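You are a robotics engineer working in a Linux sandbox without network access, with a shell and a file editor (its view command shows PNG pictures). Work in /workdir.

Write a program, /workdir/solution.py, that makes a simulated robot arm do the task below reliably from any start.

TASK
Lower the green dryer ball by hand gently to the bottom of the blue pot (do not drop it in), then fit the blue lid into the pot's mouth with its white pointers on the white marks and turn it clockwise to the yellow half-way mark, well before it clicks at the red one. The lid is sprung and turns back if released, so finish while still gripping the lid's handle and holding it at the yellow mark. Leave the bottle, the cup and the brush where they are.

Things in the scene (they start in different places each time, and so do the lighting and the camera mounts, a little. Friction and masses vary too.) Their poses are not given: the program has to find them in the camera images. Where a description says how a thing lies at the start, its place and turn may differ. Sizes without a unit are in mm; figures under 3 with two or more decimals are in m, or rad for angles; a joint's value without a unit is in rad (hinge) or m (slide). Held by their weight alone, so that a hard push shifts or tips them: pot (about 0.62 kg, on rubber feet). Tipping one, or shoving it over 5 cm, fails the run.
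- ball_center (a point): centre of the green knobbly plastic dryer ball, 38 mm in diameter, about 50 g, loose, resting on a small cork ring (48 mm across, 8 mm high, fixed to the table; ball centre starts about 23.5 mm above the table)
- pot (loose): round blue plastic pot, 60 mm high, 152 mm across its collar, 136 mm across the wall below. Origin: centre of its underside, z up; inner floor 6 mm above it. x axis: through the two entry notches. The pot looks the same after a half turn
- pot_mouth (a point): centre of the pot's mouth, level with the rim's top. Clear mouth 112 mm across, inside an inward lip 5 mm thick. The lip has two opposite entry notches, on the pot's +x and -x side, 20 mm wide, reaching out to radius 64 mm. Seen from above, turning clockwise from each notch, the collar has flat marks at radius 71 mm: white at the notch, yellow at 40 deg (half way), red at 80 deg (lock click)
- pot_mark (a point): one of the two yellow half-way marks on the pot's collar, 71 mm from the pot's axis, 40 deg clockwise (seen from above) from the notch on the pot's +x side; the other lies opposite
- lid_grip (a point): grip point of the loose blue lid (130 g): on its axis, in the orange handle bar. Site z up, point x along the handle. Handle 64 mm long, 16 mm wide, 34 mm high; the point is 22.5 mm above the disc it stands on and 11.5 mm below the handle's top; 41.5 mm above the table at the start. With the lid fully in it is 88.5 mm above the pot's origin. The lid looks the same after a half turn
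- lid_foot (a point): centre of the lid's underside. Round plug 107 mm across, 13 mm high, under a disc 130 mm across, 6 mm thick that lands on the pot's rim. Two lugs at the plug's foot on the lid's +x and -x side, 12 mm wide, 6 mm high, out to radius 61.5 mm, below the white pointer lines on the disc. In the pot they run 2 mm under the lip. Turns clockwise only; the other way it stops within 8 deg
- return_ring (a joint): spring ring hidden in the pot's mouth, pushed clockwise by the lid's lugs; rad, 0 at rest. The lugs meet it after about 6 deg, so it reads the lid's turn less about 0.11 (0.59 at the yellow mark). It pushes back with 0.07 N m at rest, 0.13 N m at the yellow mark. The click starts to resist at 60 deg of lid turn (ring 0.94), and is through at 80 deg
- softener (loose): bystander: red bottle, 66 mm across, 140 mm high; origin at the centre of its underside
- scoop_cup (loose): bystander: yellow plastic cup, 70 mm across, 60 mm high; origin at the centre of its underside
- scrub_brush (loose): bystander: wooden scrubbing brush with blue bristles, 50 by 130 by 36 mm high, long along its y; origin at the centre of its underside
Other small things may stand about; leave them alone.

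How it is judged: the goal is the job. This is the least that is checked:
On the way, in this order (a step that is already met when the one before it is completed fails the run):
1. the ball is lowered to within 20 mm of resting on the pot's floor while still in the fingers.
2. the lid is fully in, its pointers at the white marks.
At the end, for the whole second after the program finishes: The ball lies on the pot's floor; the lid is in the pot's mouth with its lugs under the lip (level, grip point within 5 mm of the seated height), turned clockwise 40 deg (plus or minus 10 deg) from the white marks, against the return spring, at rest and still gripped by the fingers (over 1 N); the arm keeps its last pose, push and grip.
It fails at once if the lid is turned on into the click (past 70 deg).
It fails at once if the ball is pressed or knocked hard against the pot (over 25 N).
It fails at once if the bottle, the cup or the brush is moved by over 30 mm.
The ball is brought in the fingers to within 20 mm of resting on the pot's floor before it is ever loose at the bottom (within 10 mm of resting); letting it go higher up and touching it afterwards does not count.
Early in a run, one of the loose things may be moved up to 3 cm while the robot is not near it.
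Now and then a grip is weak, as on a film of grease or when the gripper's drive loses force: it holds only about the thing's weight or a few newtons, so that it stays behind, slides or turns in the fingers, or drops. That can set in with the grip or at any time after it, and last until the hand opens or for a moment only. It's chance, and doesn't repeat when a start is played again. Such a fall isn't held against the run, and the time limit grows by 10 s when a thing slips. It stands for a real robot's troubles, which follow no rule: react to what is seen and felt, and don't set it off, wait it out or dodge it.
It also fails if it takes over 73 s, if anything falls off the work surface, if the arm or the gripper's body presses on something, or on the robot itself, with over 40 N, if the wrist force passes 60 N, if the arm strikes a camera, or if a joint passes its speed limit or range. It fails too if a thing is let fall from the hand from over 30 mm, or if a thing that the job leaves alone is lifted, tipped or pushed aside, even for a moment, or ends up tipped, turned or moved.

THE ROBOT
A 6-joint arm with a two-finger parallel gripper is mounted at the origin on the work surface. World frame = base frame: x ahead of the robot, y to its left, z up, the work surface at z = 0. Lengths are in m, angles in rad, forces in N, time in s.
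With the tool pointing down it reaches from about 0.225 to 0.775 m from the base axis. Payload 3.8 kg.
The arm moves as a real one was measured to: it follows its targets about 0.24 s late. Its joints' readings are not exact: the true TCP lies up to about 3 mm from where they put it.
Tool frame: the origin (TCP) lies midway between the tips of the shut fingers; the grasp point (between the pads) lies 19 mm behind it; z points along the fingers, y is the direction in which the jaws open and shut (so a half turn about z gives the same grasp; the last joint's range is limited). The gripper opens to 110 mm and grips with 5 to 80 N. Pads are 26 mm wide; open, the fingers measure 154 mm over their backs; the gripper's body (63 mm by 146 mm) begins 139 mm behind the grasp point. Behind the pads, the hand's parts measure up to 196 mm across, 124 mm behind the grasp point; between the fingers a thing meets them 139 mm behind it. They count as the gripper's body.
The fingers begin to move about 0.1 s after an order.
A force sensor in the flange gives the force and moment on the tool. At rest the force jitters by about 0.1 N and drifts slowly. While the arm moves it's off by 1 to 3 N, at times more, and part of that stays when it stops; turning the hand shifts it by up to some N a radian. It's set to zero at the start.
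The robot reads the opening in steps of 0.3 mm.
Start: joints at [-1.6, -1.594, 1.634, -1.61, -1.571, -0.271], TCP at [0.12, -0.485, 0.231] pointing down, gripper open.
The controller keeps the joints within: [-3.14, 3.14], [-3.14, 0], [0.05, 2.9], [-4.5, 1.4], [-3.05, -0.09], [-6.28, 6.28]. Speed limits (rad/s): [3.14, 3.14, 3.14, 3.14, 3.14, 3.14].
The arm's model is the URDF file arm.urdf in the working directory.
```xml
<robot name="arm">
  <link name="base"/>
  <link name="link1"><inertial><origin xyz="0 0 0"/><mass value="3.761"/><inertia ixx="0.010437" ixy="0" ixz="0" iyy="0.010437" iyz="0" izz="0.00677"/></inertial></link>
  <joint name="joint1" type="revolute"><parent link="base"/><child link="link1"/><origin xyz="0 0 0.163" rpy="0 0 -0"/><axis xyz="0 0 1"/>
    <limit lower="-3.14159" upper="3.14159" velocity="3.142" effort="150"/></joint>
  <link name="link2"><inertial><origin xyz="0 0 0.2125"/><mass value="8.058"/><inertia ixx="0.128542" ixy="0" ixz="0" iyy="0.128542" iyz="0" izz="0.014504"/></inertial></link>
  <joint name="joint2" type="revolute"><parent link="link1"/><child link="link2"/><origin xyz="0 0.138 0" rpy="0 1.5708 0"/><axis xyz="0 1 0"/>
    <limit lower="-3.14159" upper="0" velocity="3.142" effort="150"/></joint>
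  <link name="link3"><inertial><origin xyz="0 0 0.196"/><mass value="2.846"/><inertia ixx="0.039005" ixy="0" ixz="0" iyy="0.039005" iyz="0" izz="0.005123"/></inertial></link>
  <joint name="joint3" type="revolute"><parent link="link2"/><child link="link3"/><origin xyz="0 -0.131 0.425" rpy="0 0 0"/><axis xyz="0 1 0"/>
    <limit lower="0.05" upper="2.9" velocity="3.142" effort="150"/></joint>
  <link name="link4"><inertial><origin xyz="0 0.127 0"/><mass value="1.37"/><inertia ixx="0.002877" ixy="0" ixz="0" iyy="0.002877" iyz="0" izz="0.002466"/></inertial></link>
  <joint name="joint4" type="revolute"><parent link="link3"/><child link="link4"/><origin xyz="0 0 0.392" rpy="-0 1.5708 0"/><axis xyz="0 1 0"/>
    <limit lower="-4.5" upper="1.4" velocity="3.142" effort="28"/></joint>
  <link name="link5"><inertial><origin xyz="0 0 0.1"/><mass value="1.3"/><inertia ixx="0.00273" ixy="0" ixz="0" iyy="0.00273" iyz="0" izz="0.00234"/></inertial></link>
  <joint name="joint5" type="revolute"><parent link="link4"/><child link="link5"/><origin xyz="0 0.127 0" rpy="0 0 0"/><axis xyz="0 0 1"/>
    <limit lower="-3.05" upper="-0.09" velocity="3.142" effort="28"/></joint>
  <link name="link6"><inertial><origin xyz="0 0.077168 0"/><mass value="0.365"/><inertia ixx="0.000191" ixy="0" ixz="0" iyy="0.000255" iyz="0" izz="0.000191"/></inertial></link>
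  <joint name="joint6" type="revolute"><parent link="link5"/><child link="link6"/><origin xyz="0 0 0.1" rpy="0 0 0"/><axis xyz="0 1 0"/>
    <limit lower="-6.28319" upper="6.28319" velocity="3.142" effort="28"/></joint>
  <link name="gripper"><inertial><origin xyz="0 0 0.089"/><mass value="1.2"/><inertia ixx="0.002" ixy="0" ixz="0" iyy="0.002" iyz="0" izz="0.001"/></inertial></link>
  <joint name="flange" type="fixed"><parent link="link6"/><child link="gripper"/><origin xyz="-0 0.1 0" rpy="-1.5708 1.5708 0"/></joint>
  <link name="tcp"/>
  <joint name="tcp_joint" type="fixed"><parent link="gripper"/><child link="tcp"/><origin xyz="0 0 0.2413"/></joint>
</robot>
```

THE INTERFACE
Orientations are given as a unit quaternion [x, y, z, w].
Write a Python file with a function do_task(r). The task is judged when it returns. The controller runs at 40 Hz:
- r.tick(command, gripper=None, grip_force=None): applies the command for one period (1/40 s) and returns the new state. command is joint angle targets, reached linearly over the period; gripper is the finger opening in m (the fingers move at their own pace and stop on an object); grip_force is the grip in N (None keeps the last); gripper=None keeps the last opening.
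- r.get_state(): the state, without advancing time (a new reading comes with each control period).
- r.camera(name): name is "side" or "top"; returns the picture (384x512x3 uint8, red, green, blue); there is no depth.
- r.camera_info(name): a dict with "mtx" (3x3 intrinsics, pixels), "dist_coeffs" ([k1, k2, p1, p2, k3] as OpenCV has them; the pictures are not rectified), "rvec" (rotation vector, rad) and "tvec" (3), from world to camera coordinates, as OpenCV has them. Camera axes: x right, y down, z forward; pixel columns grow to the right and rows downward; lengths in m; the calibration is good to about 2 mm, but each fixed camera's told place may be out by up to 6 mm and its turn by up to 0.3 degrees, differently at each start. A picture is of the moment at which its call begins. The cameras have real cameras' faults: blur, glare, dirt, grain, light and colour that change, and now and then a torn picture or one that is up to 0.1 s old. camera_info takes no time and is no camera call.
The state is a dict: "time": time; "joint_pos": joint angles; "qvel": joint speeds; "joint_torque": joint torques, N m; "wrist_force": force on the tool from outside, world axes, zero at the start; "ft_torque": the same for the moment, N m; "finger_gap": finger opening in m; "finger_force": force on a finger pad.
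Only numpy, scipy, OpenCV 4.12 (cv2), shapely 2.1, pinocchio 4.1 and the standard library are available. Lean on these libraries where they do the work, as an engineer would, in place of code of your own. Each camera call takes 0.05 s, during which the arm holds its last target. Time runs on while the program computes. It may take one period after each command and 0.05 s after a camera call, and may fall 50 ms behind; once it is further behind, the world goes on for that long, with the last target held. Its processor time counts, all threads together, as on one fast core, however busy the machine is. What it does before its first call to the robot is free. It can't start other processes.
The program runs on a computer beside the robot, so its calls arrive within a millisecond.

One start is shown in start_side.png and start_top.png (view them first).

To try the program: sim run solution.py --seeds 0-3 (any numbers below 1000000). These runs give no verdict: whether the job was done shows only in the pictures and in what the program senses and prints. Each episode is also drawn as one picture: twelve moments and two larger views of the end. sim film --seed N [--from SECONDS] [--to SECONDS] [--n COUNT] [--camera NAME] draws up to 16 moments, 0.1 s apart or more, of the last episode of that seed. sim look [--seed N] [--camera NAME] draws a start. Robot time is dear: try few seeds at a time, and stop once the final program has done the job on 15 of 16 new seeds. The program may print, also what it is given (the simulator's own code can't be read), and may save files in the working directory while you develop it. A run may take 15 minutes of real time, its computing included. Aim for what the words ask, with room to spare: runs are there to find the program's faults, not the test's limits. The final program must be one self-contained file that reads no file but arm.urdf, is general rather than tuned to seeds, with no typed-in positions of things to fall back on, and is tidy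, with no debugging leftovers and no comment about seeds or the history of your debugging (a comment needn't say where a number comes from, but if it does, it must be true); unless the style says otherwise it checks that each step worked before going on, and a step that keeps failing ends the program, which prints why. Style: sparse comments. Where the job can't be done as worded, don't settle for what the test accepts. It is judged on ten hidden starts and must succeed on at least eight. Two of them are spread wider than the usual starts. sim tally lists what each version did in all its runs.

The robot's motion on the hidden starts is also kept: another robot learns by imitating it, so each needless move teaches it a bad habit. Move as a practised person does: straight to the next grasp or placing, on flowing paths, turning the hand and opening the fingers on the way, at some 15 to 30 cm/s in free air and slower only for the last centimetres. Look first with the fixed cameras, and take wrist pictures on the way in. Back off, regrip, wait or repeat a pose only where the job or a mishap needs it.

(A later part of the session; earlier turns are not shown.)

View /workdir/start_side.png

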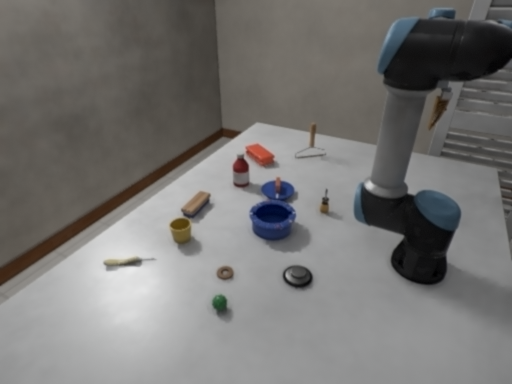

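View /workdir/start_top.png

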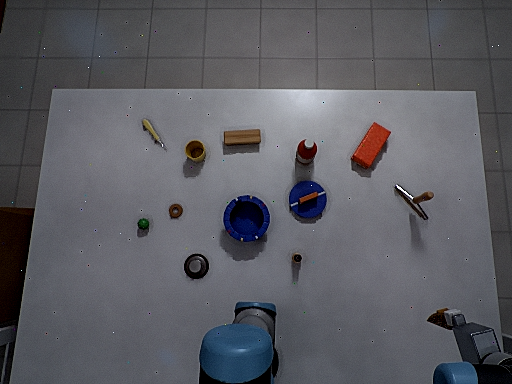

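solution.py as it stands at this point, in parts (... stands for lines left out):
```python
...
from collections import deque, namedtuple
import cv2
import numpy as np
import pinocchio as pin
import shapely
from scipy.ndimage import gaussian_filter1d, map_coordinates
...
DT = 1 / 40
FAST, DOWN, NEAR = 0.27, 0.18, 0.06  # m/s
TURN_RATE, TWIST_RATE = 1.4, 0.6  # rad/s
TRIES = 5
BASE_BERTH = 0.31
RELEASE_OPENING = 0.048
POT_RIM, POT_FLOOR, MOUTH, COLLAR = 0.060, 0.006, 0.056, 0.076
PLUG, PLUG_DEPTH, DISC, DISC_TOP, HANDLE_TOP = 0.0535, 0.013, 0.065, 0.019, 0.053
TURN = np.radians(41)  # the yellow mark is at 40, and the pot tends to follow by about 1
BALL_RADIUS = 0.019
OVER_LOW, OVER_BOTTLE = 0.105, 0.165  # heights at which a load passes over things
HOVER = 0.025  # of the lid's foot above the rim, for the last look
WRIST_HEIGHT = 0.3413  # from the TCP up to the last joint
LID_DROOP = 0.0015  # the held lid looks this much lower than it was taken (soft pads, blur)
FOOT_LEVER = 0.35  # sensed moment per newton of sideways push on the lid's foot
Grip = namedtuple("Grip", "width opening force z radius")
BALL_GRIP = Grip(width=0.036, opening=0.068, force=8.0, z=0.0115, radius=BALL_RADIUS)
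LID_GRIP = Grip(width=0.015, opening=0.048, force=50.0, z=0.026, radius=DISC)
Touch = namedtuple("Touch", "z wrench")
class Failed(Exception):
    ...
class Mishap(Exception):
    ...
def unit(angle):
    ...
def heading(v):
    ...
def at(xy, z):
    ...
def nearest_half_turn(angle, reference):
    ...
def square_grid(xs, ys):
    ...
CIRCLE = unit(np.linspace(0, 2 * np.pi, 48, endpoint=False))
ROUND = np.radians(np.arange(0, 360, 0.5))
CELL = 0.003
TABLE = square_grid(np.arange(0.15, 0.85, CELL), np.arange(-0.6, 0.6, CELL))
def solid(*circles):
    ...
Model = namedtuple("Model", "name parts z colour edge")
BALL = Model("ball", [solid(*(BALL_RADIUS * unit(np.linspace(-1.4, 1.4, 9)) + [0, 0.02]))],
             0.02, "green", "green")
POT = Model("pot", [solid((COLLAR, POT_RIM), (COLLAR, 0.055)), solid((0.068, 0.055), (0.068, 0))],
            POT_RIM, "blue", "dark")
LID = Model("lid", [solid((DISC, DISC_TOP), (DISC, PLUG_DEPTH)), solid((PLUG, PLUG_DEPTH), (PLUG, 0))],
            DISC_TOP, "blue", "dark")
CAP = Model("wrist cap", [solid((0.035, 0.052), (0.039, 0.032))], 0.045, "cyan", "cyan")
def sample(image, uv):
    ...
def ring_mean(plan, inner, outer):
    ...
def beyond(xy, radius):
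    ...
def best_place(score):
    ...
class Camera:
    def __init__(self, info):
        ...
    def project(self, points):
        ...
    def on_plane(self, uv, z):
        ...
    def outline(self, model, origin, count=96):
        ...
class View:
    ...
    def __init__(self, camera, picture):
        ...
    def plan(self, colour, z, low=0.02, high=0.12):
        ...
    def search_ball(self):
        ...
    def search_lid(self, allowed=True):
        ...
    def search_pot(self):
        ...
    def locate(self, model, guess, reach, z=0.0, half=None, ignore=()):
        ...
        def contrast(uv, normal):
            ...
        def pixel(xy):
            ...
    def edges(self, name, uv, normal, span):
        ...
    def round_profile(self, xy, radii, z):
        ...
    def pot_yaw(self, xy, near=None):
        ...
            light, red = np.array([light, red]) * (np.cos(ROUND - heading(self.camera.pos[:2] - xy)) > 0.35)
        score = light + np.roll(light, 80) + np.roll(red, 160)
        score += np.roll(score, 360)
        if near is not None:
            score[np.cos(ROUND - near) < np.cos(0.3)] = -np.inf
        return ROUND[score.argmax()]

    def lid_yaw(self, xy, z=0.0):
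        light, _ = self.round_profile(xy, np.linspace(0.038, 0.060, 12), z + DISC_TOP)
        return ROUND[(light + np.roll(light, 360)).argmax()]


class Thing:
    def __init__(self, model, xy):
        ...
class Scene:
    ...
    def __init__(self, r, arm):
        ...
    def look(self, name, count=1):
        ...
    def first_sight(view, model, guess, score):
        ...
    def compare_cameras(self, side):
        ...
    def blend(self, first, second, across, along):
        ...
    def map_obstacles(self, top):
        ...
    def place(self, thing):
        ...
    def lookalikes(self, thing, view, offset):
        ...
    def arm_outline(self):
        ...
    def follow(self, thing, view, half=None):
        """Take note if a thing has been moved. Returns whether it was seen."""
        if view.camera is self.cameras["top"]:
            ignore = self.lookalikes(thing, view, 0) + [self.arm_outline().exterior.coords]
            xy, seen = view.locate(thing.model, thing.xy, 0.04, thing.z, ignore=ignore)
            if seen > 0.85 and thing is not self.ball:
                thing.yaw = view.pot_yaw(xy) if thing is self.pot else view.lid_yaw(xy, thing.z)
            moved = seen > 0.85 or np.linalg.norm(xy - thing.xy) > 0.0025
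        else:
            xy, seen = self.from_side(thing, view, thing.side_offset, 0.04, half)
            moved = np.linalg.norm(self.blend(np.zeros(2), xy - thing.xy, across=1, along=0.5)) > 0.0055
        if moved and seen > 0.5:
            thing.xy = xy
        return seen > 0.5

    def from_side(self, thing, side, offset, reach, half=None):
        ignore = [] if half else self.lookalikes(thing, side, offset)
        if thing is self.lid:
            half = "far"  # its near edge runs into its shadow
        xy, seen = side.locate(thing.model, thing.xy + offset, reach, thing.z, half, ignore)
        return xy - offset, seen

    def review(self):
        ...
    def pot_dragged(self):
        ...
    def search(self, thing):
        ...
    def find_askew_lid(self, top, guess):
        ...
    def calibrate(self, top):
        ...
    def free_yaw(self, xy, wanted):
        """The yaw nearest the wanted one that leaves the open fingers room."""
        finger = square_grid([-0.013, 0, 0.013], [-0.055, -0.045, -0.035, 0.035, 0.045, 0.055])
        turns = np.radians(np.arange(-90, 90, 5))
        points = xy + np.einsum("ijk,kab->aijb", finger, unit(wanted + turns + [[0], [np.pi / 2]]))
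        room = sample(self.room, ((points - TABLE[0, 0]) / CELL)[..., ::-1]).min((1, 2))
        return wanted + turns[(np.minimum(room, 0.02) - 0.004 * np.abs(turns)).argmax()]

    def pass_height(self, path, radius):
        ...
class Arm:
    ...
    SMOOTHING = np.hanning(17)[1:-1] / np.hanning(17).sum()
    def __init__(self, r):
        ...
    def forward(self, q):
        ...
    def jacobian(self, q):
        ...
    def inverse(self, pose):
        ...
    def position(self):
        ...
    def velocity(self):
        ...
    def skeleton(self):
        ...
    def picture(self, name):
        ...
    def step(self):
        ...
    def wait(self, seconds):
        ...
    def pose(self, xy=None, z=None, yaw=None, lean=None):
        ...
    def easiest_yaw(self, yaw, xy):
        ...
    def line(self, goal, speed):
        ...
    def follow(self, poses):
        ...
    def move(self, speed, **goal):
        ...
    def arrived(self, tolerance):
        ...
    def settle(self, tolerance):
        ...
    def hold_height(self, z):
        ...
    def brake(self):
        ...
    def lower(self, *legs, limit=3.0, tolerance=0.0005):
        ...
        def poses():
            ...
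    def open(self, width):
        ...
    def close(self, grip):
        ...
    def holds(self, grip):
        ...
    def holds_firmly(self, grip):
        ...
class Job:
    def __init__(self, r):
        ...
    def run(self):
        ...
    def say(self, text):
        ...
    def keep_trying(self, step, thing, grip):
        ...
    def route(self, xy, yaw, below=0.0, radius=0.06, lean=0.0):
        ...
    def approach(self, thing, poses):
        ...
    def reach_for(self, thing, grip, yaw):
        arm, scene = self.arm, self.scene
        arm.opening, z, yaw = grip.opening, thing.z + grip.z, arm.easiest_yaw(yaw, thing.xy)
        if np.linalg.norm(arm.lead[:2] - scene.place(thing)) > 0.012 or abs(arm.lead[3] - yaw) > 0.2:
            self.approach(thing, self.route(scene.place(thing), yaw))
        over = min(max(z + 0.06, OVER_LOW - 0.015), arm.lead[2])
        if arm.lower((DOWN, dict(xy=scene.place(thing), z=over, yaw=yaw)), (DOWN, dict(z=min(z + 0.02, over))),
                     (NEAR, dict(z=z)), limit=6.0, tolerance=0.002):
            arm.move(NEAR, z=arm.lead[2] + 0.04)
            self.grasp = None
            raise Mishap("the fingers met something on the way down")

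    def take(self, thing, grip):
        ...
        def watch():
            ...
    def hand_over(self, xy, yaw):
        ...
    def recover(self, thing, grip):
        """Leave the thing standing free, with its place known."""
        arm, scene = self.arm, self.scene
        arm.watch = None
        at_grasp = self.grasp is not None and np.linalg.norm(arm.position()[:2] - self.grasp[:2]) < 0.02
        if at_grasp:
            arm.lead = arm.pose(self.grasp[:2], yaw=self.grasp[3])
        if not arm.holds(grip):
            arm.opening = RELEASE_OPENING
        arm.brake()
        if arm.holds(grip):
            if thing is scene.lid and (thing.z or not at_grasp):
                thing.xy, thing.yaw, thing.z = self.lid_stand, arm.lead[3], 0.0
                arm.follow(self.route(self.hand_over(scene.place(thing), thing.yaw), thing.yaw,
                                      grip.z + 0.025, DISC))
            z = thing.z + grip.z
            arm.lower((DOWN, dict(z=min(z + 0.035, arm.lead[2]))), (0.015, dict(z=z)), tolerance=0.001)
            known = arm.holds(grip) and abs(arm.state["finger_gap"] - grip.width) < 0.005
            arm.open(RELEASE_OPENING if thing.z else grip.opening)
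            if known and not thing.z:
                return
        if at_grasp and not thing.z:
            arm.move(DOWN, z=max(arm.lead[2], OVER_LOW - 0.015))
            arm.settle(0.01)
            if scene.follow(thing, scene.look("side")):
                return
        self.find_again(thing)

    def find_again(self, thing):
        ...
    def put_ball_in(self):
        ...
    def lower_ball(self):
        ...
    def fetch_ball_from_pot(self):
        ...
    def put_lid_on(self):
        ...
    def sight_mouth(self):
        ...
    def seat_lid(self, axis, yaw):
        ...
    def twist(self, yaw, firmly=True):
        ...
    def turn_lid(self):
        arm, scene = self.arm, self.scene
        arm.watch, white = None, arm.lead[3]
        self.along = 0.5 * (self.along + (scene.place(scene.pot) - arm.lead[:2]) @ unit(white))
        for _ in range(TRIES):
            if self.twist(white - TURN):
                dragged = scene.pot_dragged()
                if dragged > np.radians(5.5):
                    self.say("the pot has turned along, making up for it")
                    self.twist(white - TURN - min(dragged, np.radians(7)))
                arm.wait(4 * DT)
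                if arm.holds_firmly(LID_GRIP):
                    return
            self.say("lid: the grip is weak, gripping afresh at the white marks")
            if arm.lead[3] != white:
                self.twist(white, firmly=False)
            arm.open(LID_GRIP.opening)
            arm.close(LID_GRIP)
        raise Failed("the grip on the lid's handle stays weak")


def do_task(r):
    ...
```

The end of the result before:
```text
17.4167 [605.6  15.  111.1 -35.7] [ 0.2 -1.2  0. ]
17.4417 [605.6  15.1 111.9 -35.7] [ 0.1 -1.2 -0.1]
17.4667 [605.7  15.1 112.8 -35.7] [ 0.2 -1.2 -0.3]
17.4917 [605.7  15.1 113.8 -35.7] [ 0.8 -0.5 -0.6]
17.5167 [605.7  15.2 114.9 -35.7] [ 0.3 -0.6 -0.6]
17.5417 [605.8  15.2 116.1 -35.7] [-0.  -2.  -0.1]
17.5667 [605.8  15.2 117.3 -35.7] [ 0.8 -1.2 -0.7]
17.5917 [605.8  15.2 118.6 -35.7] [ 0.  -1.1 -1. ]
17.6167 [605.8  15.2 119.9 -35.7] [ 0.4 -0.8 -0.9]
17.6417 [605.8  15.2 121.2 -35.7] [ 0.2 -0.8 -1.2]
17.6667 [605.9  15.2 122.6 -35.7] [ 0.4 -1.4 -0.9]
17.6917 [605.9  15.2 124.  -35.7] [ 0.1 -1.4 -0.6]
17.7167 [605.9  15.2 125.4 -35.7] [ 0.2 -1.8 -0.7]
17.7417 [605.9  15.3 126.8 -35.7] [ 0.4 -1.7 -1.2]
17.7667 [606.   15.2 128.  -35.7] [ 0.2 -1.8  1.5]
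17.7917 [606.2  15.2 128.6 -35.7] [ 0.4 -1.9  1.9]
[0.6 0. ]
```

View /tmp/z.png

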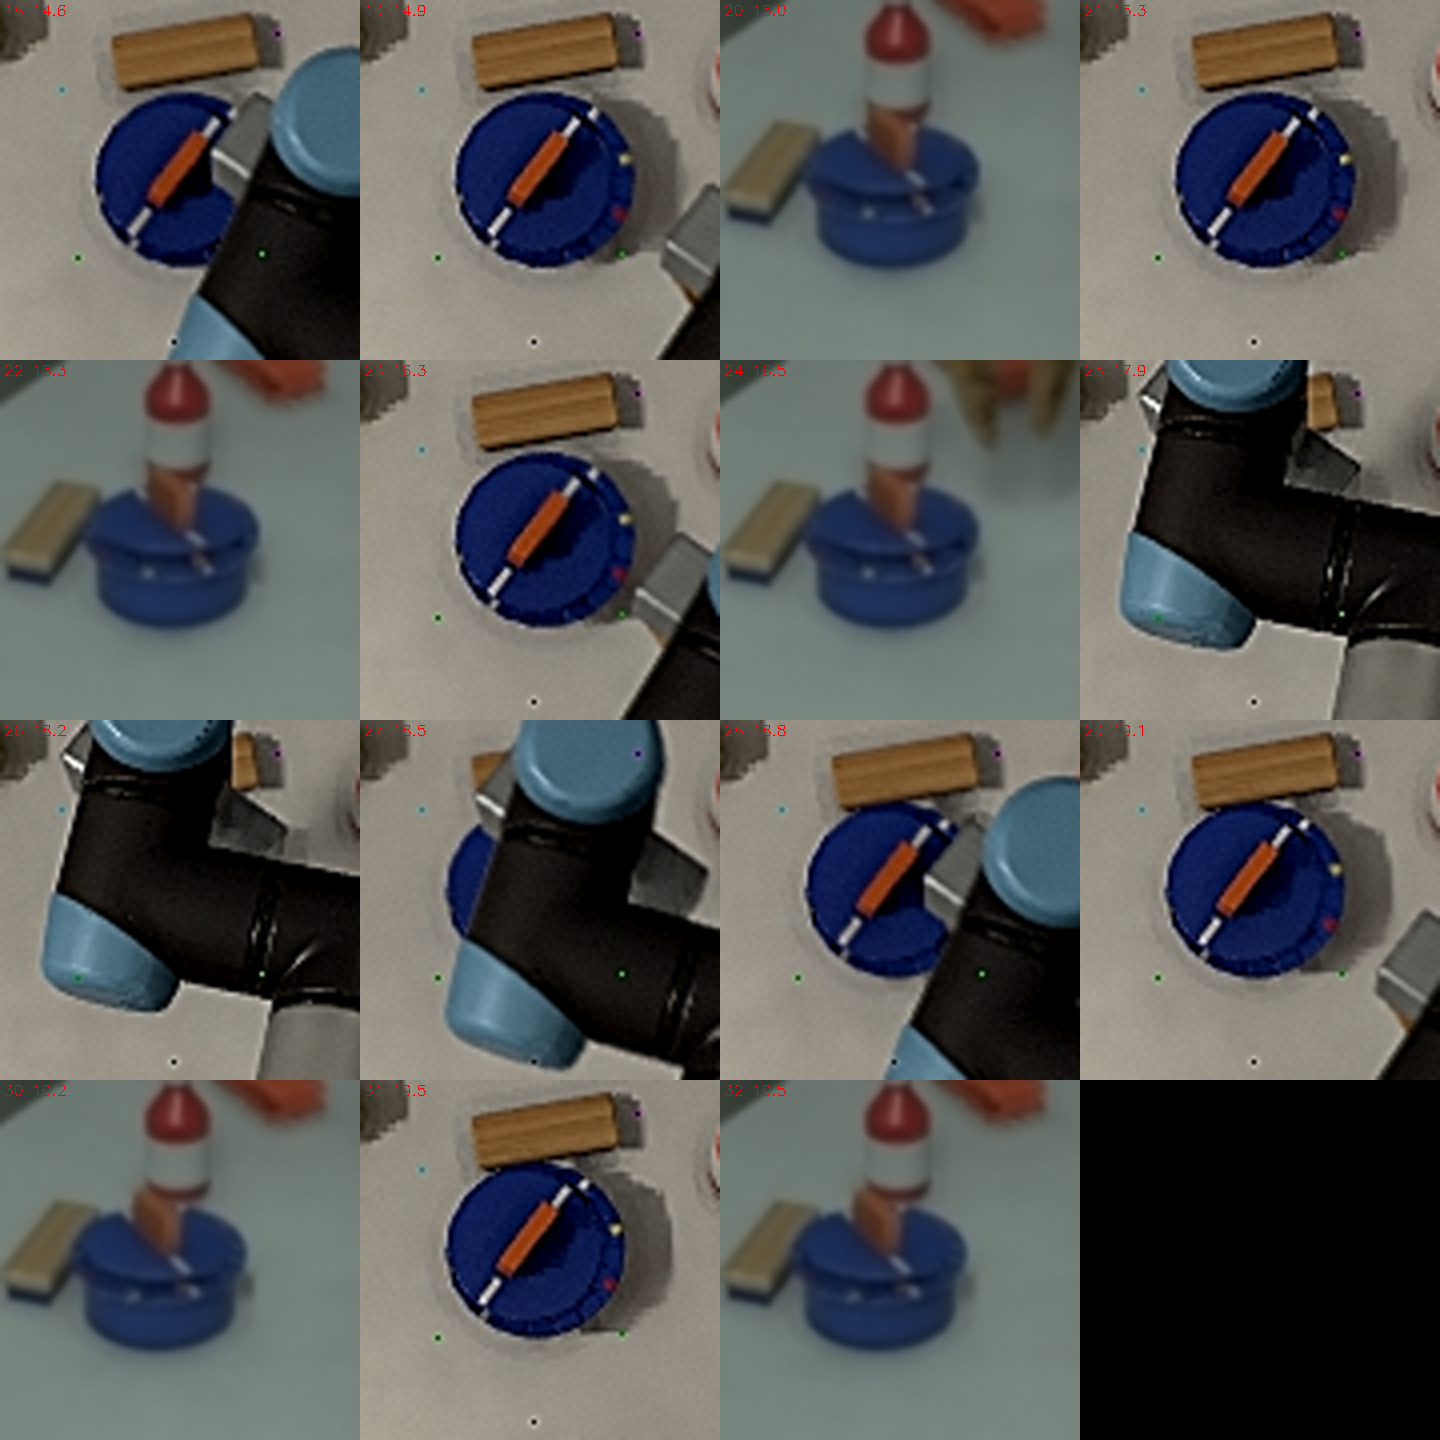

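```bash
cd /workdir; python3 - <<'E'
exec(open('dev/ed.py').read())
rep("self.approach(thing, self.route(scene.place(thing), yaw))","self.approach(thing, self.route(scene.place(thing), yaw, below=thing.z))")
rep('''        if view.camera is self.cameras["top"]:
            ignore''','''        if thing.z:
            return False
        if view.camera is self.cameras["top"]:
            ignore''')
rep("0.04, thing.z, ignore=ignore)","0.04, ignore=ignore)")
rep("view.lid_yaw(xy, thing.z)","view.lid_yaw(xy)")
rep("def lid_yaw(self, xy, z=0.0):","def lid_yaw(self, xy):")
rep("12), z + DISC_TOP)","12), DISC_TOP)")
rep("reach, thing.z, half, ignore)","reach, half=half, ignore=ignore)")
rep('''        if at_grasp and not thing.z:
            arm.move''','''        elif at_grasp and not thing.z:
            arm.move''')
rep("np.minimum(room, 0.02)","np.minimum(room, 0.035)")
rep("arm.wait(4 * DT)\n                if arm.holds_firmly","arm.wait(0.25)\n                if arm.holds_firmly")
save()
E
cat solution.py; python3 - <<'E'
import pickle
for s in (41,42,43,44):
    d=pickle.load(open(f'/workdir/dev/data/r{s}.pkl','rb')); print([round(float(l[3]['qvel'][5]),3) for l in d['log'][d['notes']['end']-6:d['notes']['end']+8]])
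E
```

```text
"""Lower the dryer ball into the pot, fit the lid and hold it at the half-way mark."""
from collections import deque, namedtuple

import cv2
import numpy as np
import pinocchio as pin
import shapely
from scipy.ndimage import gaussian_filter1d, map_coordinates

cv2.setNumThreads(1)

DT = 1 / 40
FAST, DOWN, NEAR = 0.27, 0.18, 0.06  # m/s
TURN_RATE, TWIST_RATE = 1.4, 0.6  # rad/s
TRIES = 5
BASE_BERTH = 0.31
RELEASE_OPENING = 0.048

POT_RIM, POT_FLOOR, MOUTH, COLLAR = 0.060, 0.006, 0.056, 0.076
PLUG, PLUG_DEPTH, DISC, DISC_TOP, HANDLE_TOP = 0.0535, 0.013, 0.065, 0.019, 0.053
TURN = np.radians(41)  # the yellow mark is at 40, and the pot tends to follow by about 1
BALL_RADIUS = 0.019
OVER_LOW, OVER_BOTTLE = 0.105, 0.165  # heights at which a load passes over things
HOVER = 0.025  # of the lid's foot above the rim, for the last look
WRIST_HEIGHT = 0.3413  # from the TCP up to the last joint
LID_DROOP = 0.0015  # the held lid looks this much lower than it was taken (soft pads, blur)
FOOT_LEVER = 0.35  # sensed moment per newton of sideways push on the lid's foot

Grip = namedtuple("Grip", "width opening force z radius")
BALL_GRIP = Grip(width=0.036, opening=0.068, force=8.0, z=0.0115, radius=BALL_RADIUS)
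LID_GRIP = Grip(width=0.015, opening=0.048, force=50.0, z=0.026, radius=DISC)
Touch = namedtuple("Touch", "z wrench")


class Failed(Exception):
    """The job cannot be finished."""


class Mishap(Exception):
    """Something that another try can put right."""


def unit(angle):
    return np.stack([np.cos(angle), np.sin(angle)], -1)


def heading(v):
    return np.arctan2(v[1], v[0])


def at(xy, z):
    xy = np.asarray(xy, float)
    return np.concatenate([xy, np.full(xy.shape[:-1] + (1,), z)], -1)


def nearest_half_turn(angle, reference):
    return reference + (angle - reference + np.pi / 2) % np.pi - np.pi / 2


def square_grid(xs, ys):
    return np.stack(np.meshgrid(xs, ys, indexing="ij"), -1)


# ---------------------------------------------------------------- vision

CIRCLE = unit(np.linspace(0, 2 * np.pi, 48, endpoint=False))
ROUND = np.radians(np.arange(0, 360, 0.5))
CELL = 0.003
TABLE = square_grid(np.arange(0.15, 0.85, CELL), np.arange(-0.6, 0.6, CELL))


def solid(*circles):
    return np.vstack([at(radius * CIRCLE, z) for radius, z in circles])


# A model is a union of convex solids; `z` is the height of its reference point.
Model = namedtuple("Model", "name parts z colour edge")
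BALL = Model("ball", [solid(*(BALL_RADIUS * unit(np.linspace(-1.4, 1.4, 9)) + [0, 0.02]))],
             0.02, "green", "green")
POT = Model("pot", [solid((COLLAR, POT_RIM), (COLLAR, 0.055)), solid((0.068, 0.055), (0.068, 0))],
            POT_RIM, "blue", "dark")
LID = Model("lid", [solid((DISC, DISC_TOP), (DISC, PLUG_DEPTH)), solid((PLUG, PLUG_DEPTH), (PLUG, 0))],
            DISC_TOP, "blue", "dark")
CAP = Model("wrist cap", [solid((0.035, 0.052), (0.039, 0.032))], 0.045, "cyan", "cyan")


def sample(image, uv):
    pixels = np.asarray(uv, np.float32).reshape(-1, uv.shape[-2], 2)
    values = cv2.remap(image, pixels, None, cv2.INTER_LINEAR, borderMode=cv2.BORDER_REPLICATE)
    return values.reshape(uv.shape[:-1] + image.shape[2:])


def ring_mean(plan, inner, outer):
    n = int(outer / CELL) + 1
    radius = np.hypot(*np.mgrid[-n:n + 1, -n:n + 1]) * CELL
    kernel = ((radius >= inner) & (radius <= outer)).astype(np.float32)
    return cv2.filter2D(plan, -1, kernel / kernel.sum())


def beyond(xy, radius):
    return np.linalg.norm(TABLE - xy, axis=-1) > radius


def best_place(score):
    return TABLE[np.unravel_index(score.argmax(), score.shape)].copy(), score.max()


class Camera:
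    def __init__(self, info):
        self.mtx = np.array(info["mtx"], float)
        self.dist = np.ravel(info["dist_coeffs"]).astype(float)
        self.rot = cv2.Rodrigues(np.array(info["rvec"], float))[0]
        self.pos = -self.rot.T @ np.ravel(info["tvec"])

    def project(self, points):
        x, y, z = np.moveaxis((points - self.pos) @ self.rot.T, -1, 0)
        x, y = x / z, y / z
        k1, k2, p1, p2, k3 = self.dist
        r2 = x * x + y * y
        radial = 1 + r2 * (k1 + r2 * (k2 + r2 * k3))
        u = x * radial + 2 * p1 * x * y + p2 * (r2 + 2 * x * x)
        v = y * radial + 2 * p2 * x * y + p1 * (r2 + 2 * y * y)
        return np.stack([u, v], -1) * self.mtx.diagonal()[:2] + self.mtx[:2, 2]

    def on_plane(self, uv, z):
        ray = self.rot.T @ np.append(cv2.undistortPoints(uv.reshape(1, 1, 2), self.mtx, self.dist), 1)
        return (self.pos + ray * (z - self.pos[2]) / ray[2])[:2]

    def outline(self, model, origin, count=96):
        """Evenly spaced pixels on the model's silhouette, and the outward normals there."""
        hulls = [shapely.Polygon(cv2.convexHull(np.float32(self.project(part + origin)))[:, 0])
                 for part in model.parts]
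        border = shapely.orient_polygons(shapely.union_all(hulls)).exterior
        uv = shapely.get_coordinates(border.interpolate(np.arange(count) / count, normalized=True))
        along = np.roll(uv, -1, 0) - np.roll(uv, 1, 0)
        return uv, along[:, ::-1] * [1, -1] / np.linalg.norm(along, axis=1, keepdims=True)


class View:
    """A picture, white-balanced on the table."""

    def __init__(self, camera, picture):
        self.camera = camera
        picture = picture.astype(np.float32)
        table = sample(picture, camera.project(at(TABLE[30:-30:8, 50:-50:8], 0)))
        self.rgb = picture / np.maximum(np.median(table.reshape(-1, 3), 0), 1)
        r, g, b = cv2.split(self.rgb)
        total = r + g + b + 0.3
        self.maps = {
            "blue": np.maximum(b - np.maximum(r, g), 0) / total,
            "green": np.maximum(g - np.maximum(r, b), 0) / total,
            "red": (r - np.maximum(g, b)) / total,
            "yellow": (np.minimum(r, g) - b) / total,
            "cyan": (b - r) / total,
            "dark": -(0.3 * r + 0.6 * g + 0.1 * b) ** 2,
        }

    def plan(self, colour, z, low=0.02, high=0.12):
        """How much of a colour each cell of the table shows at height z, from 0 to 1."""
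        tint = sample(cv2.medianBlur(self.maps[colour], 3), self.camera.project(at(TABLE, z)))
        return np.clip((tint - low) / (high - low), 0, 1)

    def search_ball(self):
        green = self.plan("green", BALL.z, 0.0)
        return best_place(ring_mean(green, 0, 0.016) - ring_mean(green, 0.026, 0.036))

    def search_lid(self, allowed=True):
        blue = self.plan("blue", DISC_TOP, 0.01, 0.08)
        disc = ring_mean(blue, 0.040, 0.062)
        handle = np.minimum(1.5 * ring_mean(self.plan("red", 0.04), 0, 0.012), disc)
        return best_place(allowed * (disc - 0.5 * ring_mean(blue, 0.07, 0.08) + handle) / 2)

    def search_pot(self):
        blue = self.plan("blue", POT_RIM)
        handle = ring_mean(self.plan("red", HANDLE_TOP), 0, 0.02)
        return best_place(ring_mean(blue, 0.058, 0.074) - 0.5 * ring_mean(blue, 0.082, 0.092) - handle)

    def locate(self, model, guess, reach, z=0.0, half=None, ignore=()):
        """Find the model's outline within `reach` of a guess, then fit it, or its far or near half.

        Returns its place and the share of the fitted outline that was seen."""
        camera, tint = self.camera, self.maps[model.colour].copy()
        for polygon in ignore:
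            cv2.fillPoly(tint, [np.int32(np.round(polygon))], np.nan)

        def contrast(uv, normal):
            inside, outside = sample(tint, uv - 1.5 * normal), sample(tint, uv + 1.5 * normal)
            return (inside - outside) / (np.abs(inside) + np.abs(outside) + 0.1)

        def pixel(xy):
            return camera.project(at(xy, z + model.z))

        steps = np.arange(-reach, reach + 1e-6, 0.0025)
        places = guess + square_grid(steps, steps).reshape(-1, 2)
        uv, normal = camera.outline(model, at(guess, z))
        score = contrast(uv + (pixel(places) - pixel(guess))[:, None], normal)
        xy = places[np.nansum(np.clip(score, -0.1, 0.45), 1).argmax()]
        for span in (2.0, 1.5):
            uv, normal = camera.outline(model, at(xy, z))
            if half:
                keep = (normal[:, 1] < 0) == (half == "far")
                uv, normal = uv[keep], normal[keep]
            coloured = contrast(uv, normal) > 0.16
            offset, found = self.edges(model.edge, uv, normal, span)
            found &= coloured
            # Unknowns: the shift in the picture, and how much blur swells the outline.
            design = np.c_[normal, np.ones(len(uv))]
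            damping = np.diag([0.05, 0.05, 1e4 if half else 1])
            weight = found * 1.0
            for _ in range(6):
                fit = np.linalg.solve(design.T * weight @ design + damping, design.T * weight @ offset)
                miss = offset - design @ fit
                weight = found / (1 + (miss / 0.3) ** 2)
            xy = camera.on_plane(pixel(xy) + fit[:2], z + model.z)
        return xy, np.mean(coloured & (~found | (np.abs(miss) < 1)))

    def edges(self, name, uv, normal, span):
        """Distance along each normal to the steepest fall, and whether there is a clear one."""
        s = np.arange(-span - 2, span + 2.01, 0.25)
        u, v = np.moveaxis(uv[:, None] + s[:, None] * normal[:, None], -1, 0)
        profile = map_coordinates(self.maps[name], [v, u], prefilter=False, mode="nearest")
        fall = -gaussian_filter1d(profile, 1.6, order=1)[:, 7:-7]
        i = fall[:, 1:-1].argmax(1) + 1
        before, peak, after = (fall[np.arange(len(i)), i + k] for k in (-1, 0, 1))
        vertex = np.clip(0.5 * (before - after) / np.minimum(before - 2 * peak + after, -1e-9), -1, 1)
        clear = (peak >= np.maximum(before, after)) & (peak > 0.2 * np.percentile(peak, 75))
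        return s[7 + i] + 0.25 * vertex, clear

    def round_profile(self, xy, radii, z):
        """Small light spots and small red spots round a circle."""
        r, g, b = sample(self.rgb, self.camera.project(at(xy + radii[:, None, None] * unit(ROUND), z))).mean(0).T
        profiles = np.array([r + g, 2 * r - g - b])
        return gaussian_filter1d(profiles, 4, mode="wrap") - gaussian_filter1d(profiles, 16, mode="wrap")

    def pot_yaw(self, xy, near=None):
        """The yaw that best fits the marks; with `near`, one close to it, from the marks facing the camera."""
        light, red = self.round_profile(xy, np.linspace(0.067, 0.073, 7), POT_RIM)
        if near is not None:
            light, red = np.array([light, red]) * (np.cos(ROUND - heading(self.camera.pos[:2] - xy)) > 0.35)
        score = light + np.roll(light, 80) + np.roll(red, 160)
        score += np.roll(score, 360)
        if near is not None:
            score[np.cos(ROUND - near) < np.cos(0.3)] = -np.inf
        return ROUND[score.argmax()]

    def lid_yaw(self, xy):
        light, _ = self.round_profile(xy, np.linspace(0.038, 0.060, 12), DISC_TOP)
        return ROUND[(light + np.roll(light, 360)).argmax()]


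class Thing:
    def __init__(self, model, xy):
        self.model, self.xy, self.yaw = model, xy, 0.0
        self.z = 0.0  # height of what it rests on
        self.side_offset = None  # where the side camera puts it, less xy


class Scene:
    """Places are kept as the top camera sees them; `error` is that less the arm's own reckoning."""

    def __init__(self, r, arm):
        self.arm = arm
        self.cameras = {name: Camera(r.camera_info(name)) for name in ("top", "side")}
        top, side = self.look("top", 3), self.look("side", 3)
        self.pot = self.first_sight(top, POT, *top.search_pot())
        self.lid = self.first_sight(top, LID, *top.search_lid(beyond(self.pot.xy, 0.12) & beyond(0, 0.25)))
        self.lid.yaw, self.pot.yaw = top.lid_yaw(self.lid.xy), top.pot_yaw(self.pot.xy)
        usual = self.compare_cameras(side)
        guess, score = top.search_ball()
        if score > 0.3:
            self.ball = self.first_sight(top, BALL, guess, score)
            xy, seen = self.from_side(self.ball, side, usual, 0.0125)
            self.ball.side_offset = usual + (xy - self.ball.xy) * (seen > 0.8)
        else:
            self.ball = self.first_sight(side, BALL, *side.search_ball())
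            self.ball.xy, self.ball.side_offset = self.ball.xy - usual, usual
        self.map_obstacles(top)

    def look(self, name, count=1):
        pictures = [self.arm.picture(name) for _ in range(count)]
        if count == 3:
            a, b, c = pictures
            pictures = [np.maximum(np.minimum(a, b), np.minimum(np.maximum(a, b), c))]
        return View(self.cameras[name], pictures[0])

    @staticmethod
    def first_sight(view, model, guess, score):
        if score < 0.15:
            raise Failed(f"the {model.name} is not to be seen")
        xy, seen = view.locate(model, guess, 0.01)
        return Thing(model, xy if seen > 0.3 else guess)

    def compare_cameras(self, side):
        """Note how the side camera's places differ from the top camera's. Returns the usual difference."""
        offsets = {}
        for thing in (self.lid, self.pot):
            xy, seen = self.from_side(thing, side, np.zeros(2), 0.025)
            if seen > 0.45:
                offsets[thing] = xy - thing.xy
        usual = np.mean(list(offsets.values()) or [np.zeros(2)], 0)
        for thing in (self.lid, self.pot):
            thing.side_offset = offsets.get(thing, usual)
        self.sight_line = heading(self.pot.xy - side.camera.pos[:2])
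        self.error = -self.blend(np.zeros(2), usual, across=0.5, along=0.22)
        # Only the far edge of the held lid will show, so range is taken from the pot's far edge too.
        xy, seen = side.locate(POT, self.pot.xy + self.pot.side_offset, 0.0025, half="far")
        self.rim_offset = self.blend(self.pot.side_offset, xy - self.pot.xy, 0, 1) if seen > 0.4 else None
        return usual

    def blend(self, first, second, across, along):
        """Mix in shares of a second estimate, across and along the side camera's line of sight."""
        axes = unit(self.sight_line + np.array([np.pi / 2, 0]))
        return first + (axes @ (second - first) * [across, along]) @ axes

    def map_obstacles(self, top):
        taken = np.max([top.plan(c, 0.03) for c in ("blue", "red", "yellow")], 0) > 0.5
        taken |= top.plan("dark", 0.03, -0.2, 0.0) > 0.6
        free = ~(taken & beyond(self.ball.xy, 0.03))
        self.room = cv2.distanceTransform(free.astype(np.uint8), cv2.DIST_L2, 5) * CELL
        red = ring_mean(top.plan("red", 0.09, 0.08, 0.2) * (1 - top.plan("yellow", 0.09, 0.0, 0.06)), 0, 0.008)
        self.bottle = shapely.multipoints(TABLE[(red > 0.6) & beyond(self.lid.xy, 0.05) & beyond(self.pot.xy, 0.07)])

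    def place(self, thing):
        return thing.xy - self.error

    def lookalikes(self, thing, view, offset):
        """The outline of the other blue thing, which must not be taken for this one."""
        other = {self.lid: self.pot, self.pot: self.lid}.get(thing)
        return [view.camera.outline(other.model, at(other.xy + offset, other.z))[0]] if other else []
< truncated lines 330-567 >
..."""Close softly. Returns whether the fingers stopped at the expected width."""
        self.force = grip.force
        for self.opening in np.arange(self.state["finger_gap"], grip.width - 0.002, -0.12 * DT):
            self.step()
        self.opening = 0.0
        for _ in range(12):
            self.step()
            if self.state["finger_force"] > 0.8 * grip.force:
                break
        return abs(self.state["finger_gap"] - grip.width) < 0.005

    def holds(self, grip):
        return self.opening == 0 and self.state["finger_gap"] > 0.7 * grip.width

    def holds_firmly(self, grip):
        return self.holds(grip) and self.state["finger_force"] > 0.75 * grip.force


# ---------------------------------------------------------------- the job

class Job:
    def __init__(self, r):
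        self.arm = Arm(r)
        self.scene = Scene(r, self.arm)
        self.home = self.arm.lead
        self.grasp = None  # pose of the last grasp
        self.along = 0.0  # from the TCP to the middle of the held thing, along the pads
        self.lid_stand = None  # where the lid last stood flat
        self.grip_faltered = self.lid_doubted = False
        self.error_at_pot = None

    def run(self):
        self.keep_trying(self.put_ball_in, self.scene.ball, BALL_GRIP)
        self.keep_trying(self.put_lid_on, self.scene.lid, LID_GRIP)
        self.say("done: holding the lid at the yellow mark")

    def say(self, text):
        print(f"{self.arm.state['time']:5.1f} s: {text}")

    def keep_trying(self, step, thing, grip):
        for _ in range(TRIES):
            try:
                return step()
            except Mishap as mishap:
                self.say(f"{thing.model.name}: {mishap}")
                self.recover(thing, grip)
        raise Failed(f"the {thing.model.name} could not be placed in {TRIES} tries")

    def route(self, xy, yaw, below=0.0, radius=0.06, lean=0.0):
        """Rise clear of things, with a load that hangs `below` the TCP; returns the way on to above xy."""
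        arm = self.arm
        z = self.scene.pass_height([arm.lead[:2], xy], radius) + below
        if arm.lead[2] < z - 0.02:
            arm.move(DOWN, z=z - 0.02)
        poses = arm.line(arm.pose(xy, z, yaw, lean), FAST)
        climb = arm.lead[2] + DOWN * DT * np.arange(1, len(poses) + 1)
        poses[:, 2] = np.maximum(poses[:, 2], np.minimum(climb, z))
        reach = np.linalg.norm(poses[:, :2], axis=1, keepdims=True)
        if len(poses):
            poses[:, :2] *= np.maximum(min(BASE_BERTH, reach[0, 0], reach[-1, 0]) / reach, 1)
        return poses

    def approach(self, thing, poses):
        """Cross to a thing, looking on the way whether it is still where it was."""
        self.arm.follow(poses[:-10])
        top = self.scene.review()
        if thing is self.scene.ball:
            self.scene.follow(thing, top)
        self.arm.follow(poses[-10:])
        self.scene.follow(thing, self.scene.look("side"))

    def reach_for(self, thing, grip, yaw):
        arm, scene = self.arm, self.scene
        arm.opening, z, yaw = grip.opening, thing.z + grip.z, arm.easiest_yaw(yaw, thing.xy)
        if np.linalg.norm(arm.lead[:2] - scene.place(thing)) > 0.012 or abs(arm.lead[3] - yaw) > 0.2:
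            self.approach(thing, self.route(scene.place(thing), yaw, below=thing.z))
        over = min(max(z + 0.06, OVER_LOW - 0.015), arm.lead[2])
        if arm.lower((DOWN, dict(xy=scene.place(thing), z=over, yaw=yaw)), (DOWN, dict(z=min(z + 0.02, over))),
                     (NEAR, dict(z=z)), limit=6.0, tolerance=0.002):
            arm.move(NEAR, z=arm.lead[2] + 0.04)
            self.grasp = None
            raise Mishap("the fingers met something on the way down")

    def take(self, thing, grip):
        """Close on a thing and mind the grip from then on."""
        arm, scene = self.arm, self.scene
        self.grasp = arm.lead
        if not arm.close(grip):
            raise Mishap("the fingers did not close on it")
        scene.review()
        pads = unit(self.grasp[3])
        self.along = np.clip((scene.place(thing) - self.grasp[:2]) @ pads, -0.015, 0.015)
        thing.xy, thing.yaw = self.grasp[:2] + self.along * pads + scene.error, self.grasp[3]
        lifted = self.grip_faltered = False

        def watch():
            nonlocal lifted
            lifted |= arm.position()[2] > self.grasp[2] + 0.02
            self.grip_faltered |= not arm.holds_firmly(grip)
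            if not arm.holds(grip):
                raise Mishap("it slipped out of the fingers")
            if self.grip_faltered and not lifted:
                raise Mishap("the grip is weak")

        arm.watch = watch
        away = thing.xy - scene.pot.xy
        under_collar = COLLAR + grip.radius + 0.005 - np.linalg.norm(away)
        if under_collar > 0 and not thing.z:
            thing.xy = thing.xy + under_collar * unit(heading(away))
            self.grasp = arm.pose(arm.lead[:2] + under_collar * unit(heading(away)))
            arm.move(NEAR, xy=self.grasp[:2], z=grip.z + 0.012)

    def hand_over(self, xy, yaw):
        """Where the TCP must be for the held thing to be over xy."""
        return xy - self.along * unit(yaw)

    def recover(self, thing, grip):
        """Leave the thing standing free, with its place known."""
        arm, scene = self.arm, self.scene
        arm.watch = None
        at_grasp = self.grasp is not None and np.linalg.norm(arm.position()[:2] - self.grasp[:2]) < 0.02
        if at_grasp:
            arm.lead = arm.pose(self.grasp[:2], yaw=self.grasp[3])
        if not arm.holds(grip):
            arm.opening = RELEASE_OPENING
        arm.brake()
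        if arm.holds(grip):
            if thing is scene.lid and (thing.z or not at_grasp):
                thing.xy, thing.yaw, thing.z = self.lid_stand, arm.lead[3], 0.0
                arm.follow(self.route(self.hand_over(scene.place(thing), thing.yaw), thing.yaw,
                                      grip.z + 0.025, DISC))
            z = thing.z + grip.z
            arm.lower((DOWN, dict(z=min(z + 0.035, arm.lead[2]))), (0.015, dict(z=z)), tolerance=0.001)
            known = arm.holds(grip) and abs(arm.state["finger_gap"] - grip.width) < 0.005
            arm.open(RELEASE_OPENING if thing.z else grip.opening)
            if known and not thing.z:
                return
        elif at_grasp and not thing.z:
            arm.move(DOWN, z=max(arm.lead[2], OVER_LOW - 0.015))
            arm.settle(0.01)
            if scene.follow(thing, scene.look("side")):
                return
        self.find_again(thing)

    def find_again(self, thing):
        """Draw back until the top camera shows the thing lying still."""
        arm, last = self.arm, None
        arm.move(DOWN, z=max(arm.lead[2], OVER_LOW))
        way_back = self.route(self.home[:2], arm.lead[3], below=0.06)
        for _ in range(60):
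            if self.scene.search(thing):
                if last is not None and np.linalg.norm(thing.xy - last) < 0.0015:
                    return
                last = thing.xy
                arm.wait(0.3)
            else:
                arm.follow(way_back[:12])
                way_back = way_back[12:]
        raise Failed(f"the dropped {thing.model.name} is not to be seen lying still")

    def put_ball_in(self):
        arm, scene = self.arm, self.scene
        if scene.ball.z:
            self.fetch_ball_from_pot()
        else:
            # With the jaws along the side camera's line of sight, closing takes up its larger error.
            self.reach_for(scene.ball, BALL_GRIP, scene.free_yaw(scene.ball.xy, scene.sight_line + np.pi / 2))
            self.take(scene.ball, BALL_GRIP)
        self.approach(scene.pot, self.route(self.hand_over(scene.place(scene.pot), arm.lead[3]),
                                            arm.lead[3], BALL_GRIP.z))
        self.lower_ball()
        arm.open(RELEASE_OPENING)
        scene.review()
        self.error_at_pot = scene.error
        self.say("ball set down in the pot")

    def lower_ball(self):
        arm, scene = self.arm, self.scene
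        rest, over = BALL_GRIP.z + POT_FLOOR, OVER_LOW - 0.015
        for _ in range(2):
            # A ball taken from its ring sits higher in the fingers, so feel on past the usual height.
            touch = arm.lower((DOWN, dict(xy=self.hand_over(scene.place(scene.pot), arm.lead[3]), z=over)),
                              (0.13, dict(z=rest + 0.025)), (0.05, dict(z=rest + 0.004)),
                              (0.008, dict(z=rest - 0.007)), limit=2.5)
            if touch is None or touch.z < rest + 0.02:
                return
            self.say("the hand met something on the way into the pot")
            arm.move(DOWN, z=OVER_LOW + BALL_GRIP.z)
            arm.settle(0.01)
            scene.follow(scene.pot, scene.look("side"))
        raise Failed("the hand cannot get down to the pot's floor")

    def fetch_ball_from_pot(self):
        """Take up a ball that fell in, leaning the hand to reach under the lip."""
        arm, scene = self.arm, self.scene
        centre, out = scene.place(scene.pot), scene.ball.xy - scene.pot.xy
        distance = np.linalg.norm(out)
        yaw = arm.easiest_yaw(heading(out), centre) if distance > 0.01 else arm.lead[3]
        lean = -np.sign(out @ unit(yaw)) * np.arctan(max(distance - 0.024, 0) / 0.04)
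        entry = centre + out * min(0.018 / distance, 1)
        arm.opening, z = RELEASE_OPENING, POT_FLOOR + BALL_GRIP.z + 0.001
        arm.follow(self.route(entry, yaw, lean=lean))
        if arm.lower((DOWN, dict(z=POT_RIM)), (0.04, dict(z=z)),
                     (0.04, dict(xy=centre + out * min(0.037 / distance, 1))), limit=5.0, tolerance=0.001):
            arm.move(NEAR, xy=entry, z=POT_RIM)
            self.grasp = None
            raise Mishap("the fingers met something in the pot")
        self.take(scene.ball, BALL_GRIP)
        arm.move(NEAR, xy=entry, z=z + 0.01)

    def put_lid_on(self):
        arm, scene = self.arm, self.scene
        lid = scene.lid
        self.reach_for(lid, LID_GRIP, lid.yaw)
        self.take(lid, LID_GRIP)
        if lid.z:
            raise Mishap("it lay askew and must be taken afresh from the table")
        self.lid_stand = lid.xy
        scene.error = self.error_at_pot
        yaw = arm.easiest_yaw(scene.pot.yaw, scene.pot.xy)
        arm.follow(self.route(self.hand_over(scene.place(scene.pot), yaw), yaw, LID_GRIP.z, DISC))
        arm.move(DOWN, z=LID_GRIP.z + POT_RIM + HOVER)
        arm.settle(0.0008)
        self.seat_lid(self.sight_mouth(), yaw)
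        self.say("lid in at the white marks")
        self.turn_lid()

    def sight_mouth(self):
        """Compare the hovering lid with the pot. Returns where the lid's axis should go."""
        arm, scene = self.arm, self.scene
        side = scene.look("side", 3)
        tcp = arm.position()
        axis = tcp[:2] + self.along * unit(arm.lead[3])
        scene.follow(scene.pot, side, half="near")
        by_top = scene.place(scene.pot)
        if scene.rim_offset is None:
            return by_top
        offset = scene.error + scene.rim_offset
        xy, seen = side.locate(LID, axis + offset, 0.025, tcp[2] - LID_GRIP.z - LID_DROOP, half="far")
        shift = xy - offset - axis
        if seen < 0.35:
            return by_top
        if shift @ unit(scene.sight_line) < -0.008 or np.linalg.norm(shift) > 0.015:  # sunk looks nearer
            if self.grip_faltered or not self.lid_doubted:
                self.lid_doubted = True
                raise Mishap("it has shifted in the fingers")
            return by_top
        return scene.blend(by_top, by_top - shift, across=0.85, along=0.6)

    def seat_lid(self, axis, yaw):
        """Lower the lid in; where it catches, ease it away from that side."""
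        arm = self.arm
        rim = LID_GRIP.z + POT_RIM
        seat = rim - PLUG_DEPTH
        legs = [(NEAR, dict(xy=self.hand_over(axis, yaw), z=rim + 0.01, yaw=yaw)), (0.03, dict(z=rim + 0.002))]
        for _ in range(7):
            touch = arm.lower(*legs, (0.018, dict(z=seat + 0.003)), (0.007, dict(z=seat - 0.004)))
            if touch is None or touch.z < seat + 0.003:
                return
            if self.grip_faltered or touch.z > rim + 0.004:
                raise Mishap("it has shifted in the fingers")
            force, moment = touch.wrench[:3], touch.wrench[3:]
            moment = moment + np.cross([0, 0, FOOT_LEVER], force)
            side = np.array([-moment[1], moment[0]]) / force[2] - self.along * unit(yaw)
            if touch.z > rim - 0.003:
                self.say("the lid caught on the rim")
                axis = axis - 0.0028 * unit(heading(side))
            else:
                self.say("a lug caught under the notch")
                axis = axis - 0.0017 * np.sign(side @ unit(yaw)) * unit(yaw)
            arm.move(0.015, xy=self.hand_over(axis, yaw), z=touch.z + 0.0035)
            legs = []
        raise Mishap("it does not go into the mouth")

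    def twist(self, yaw, firmly=True):
        """Turn the lid about its own axis and come to rest. Returns whether the grip held."""
        arm = self.arm
        axis = arm.lead[:2] + self.along * unit(arm.lead[3])
        yaws = np.linspace(arm.lead[3], yaw, int(abs(yaw - arm.lead[3]) / (TWIST_RATE * DT)) + 2)[1:]
        for angle in np.pad(yaws, (0, 30), "edge"):
            if firmly and not arm.holds_firmly(LID_GRIP):
                return False
            arm.follow([arm.pose(self.hand_over(axis, angle), yaw=angle)])
        return True

    def turn_lid(self):
        arm, scene = self.arm, self.scene
        arm.watch, white = None, arm.lead[3]
        self.along = 0.5 * (self.along + (scene.place(scene.pot) - arm.lead[:2]) @ unit(white))
        for _ in range(TRIES):
            if self.twist(white - TURN):
                dragged = scene.pot_dragged()
                if dragged > np.radians(5.5):
                    self.say("the pot has turned along, making up for it")
                    self.twist(white - TURN - min(dragged, np.radians(7)))
                arm.wait(0.25)
                if arm.holds_firmly(LID_GRIP):
                    return
            self.say("lid: the grip is weak, gripping afresh at the white marks")
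            if arm.lead[3] != white:
                self.twist(white, firmly=False)
            arm.open(LID_GRIP.opening)
            arm.close(LID_GRIP)
        raise Failed("the grip on the lid's handle stays weak")


def do_task(r):
    try:
        Job(r).run()
    except Failed as reason:
        print(f"Stopped: {reason}")
[0.035, 0.029, 0.023, 0.02, 0.011, 0.008, 0.002, 0.002, 0.0, 0.002, 0.0, 0.001, 0.0, 0.001]
[0.035, 0.028, 0.023, 0.019, 0.01, 0.009, 0.003, 0.002, 0.001, 0.0, 0.0, 0.001, 0.001, 0.0]
[0.035, 0.03, 0.024, 0.02, 0.01, 0.008, 0.002, 0.001, 0.001, 0.002, -0.0, -0.0, 0.001, 0.001]
[0.036, 0.029, 0.023, 0.019, 0.01, 0.01, 0.002, 0.002, 0.002, 0.0, 0.0, -0.0, 0.0, 0.0]
```

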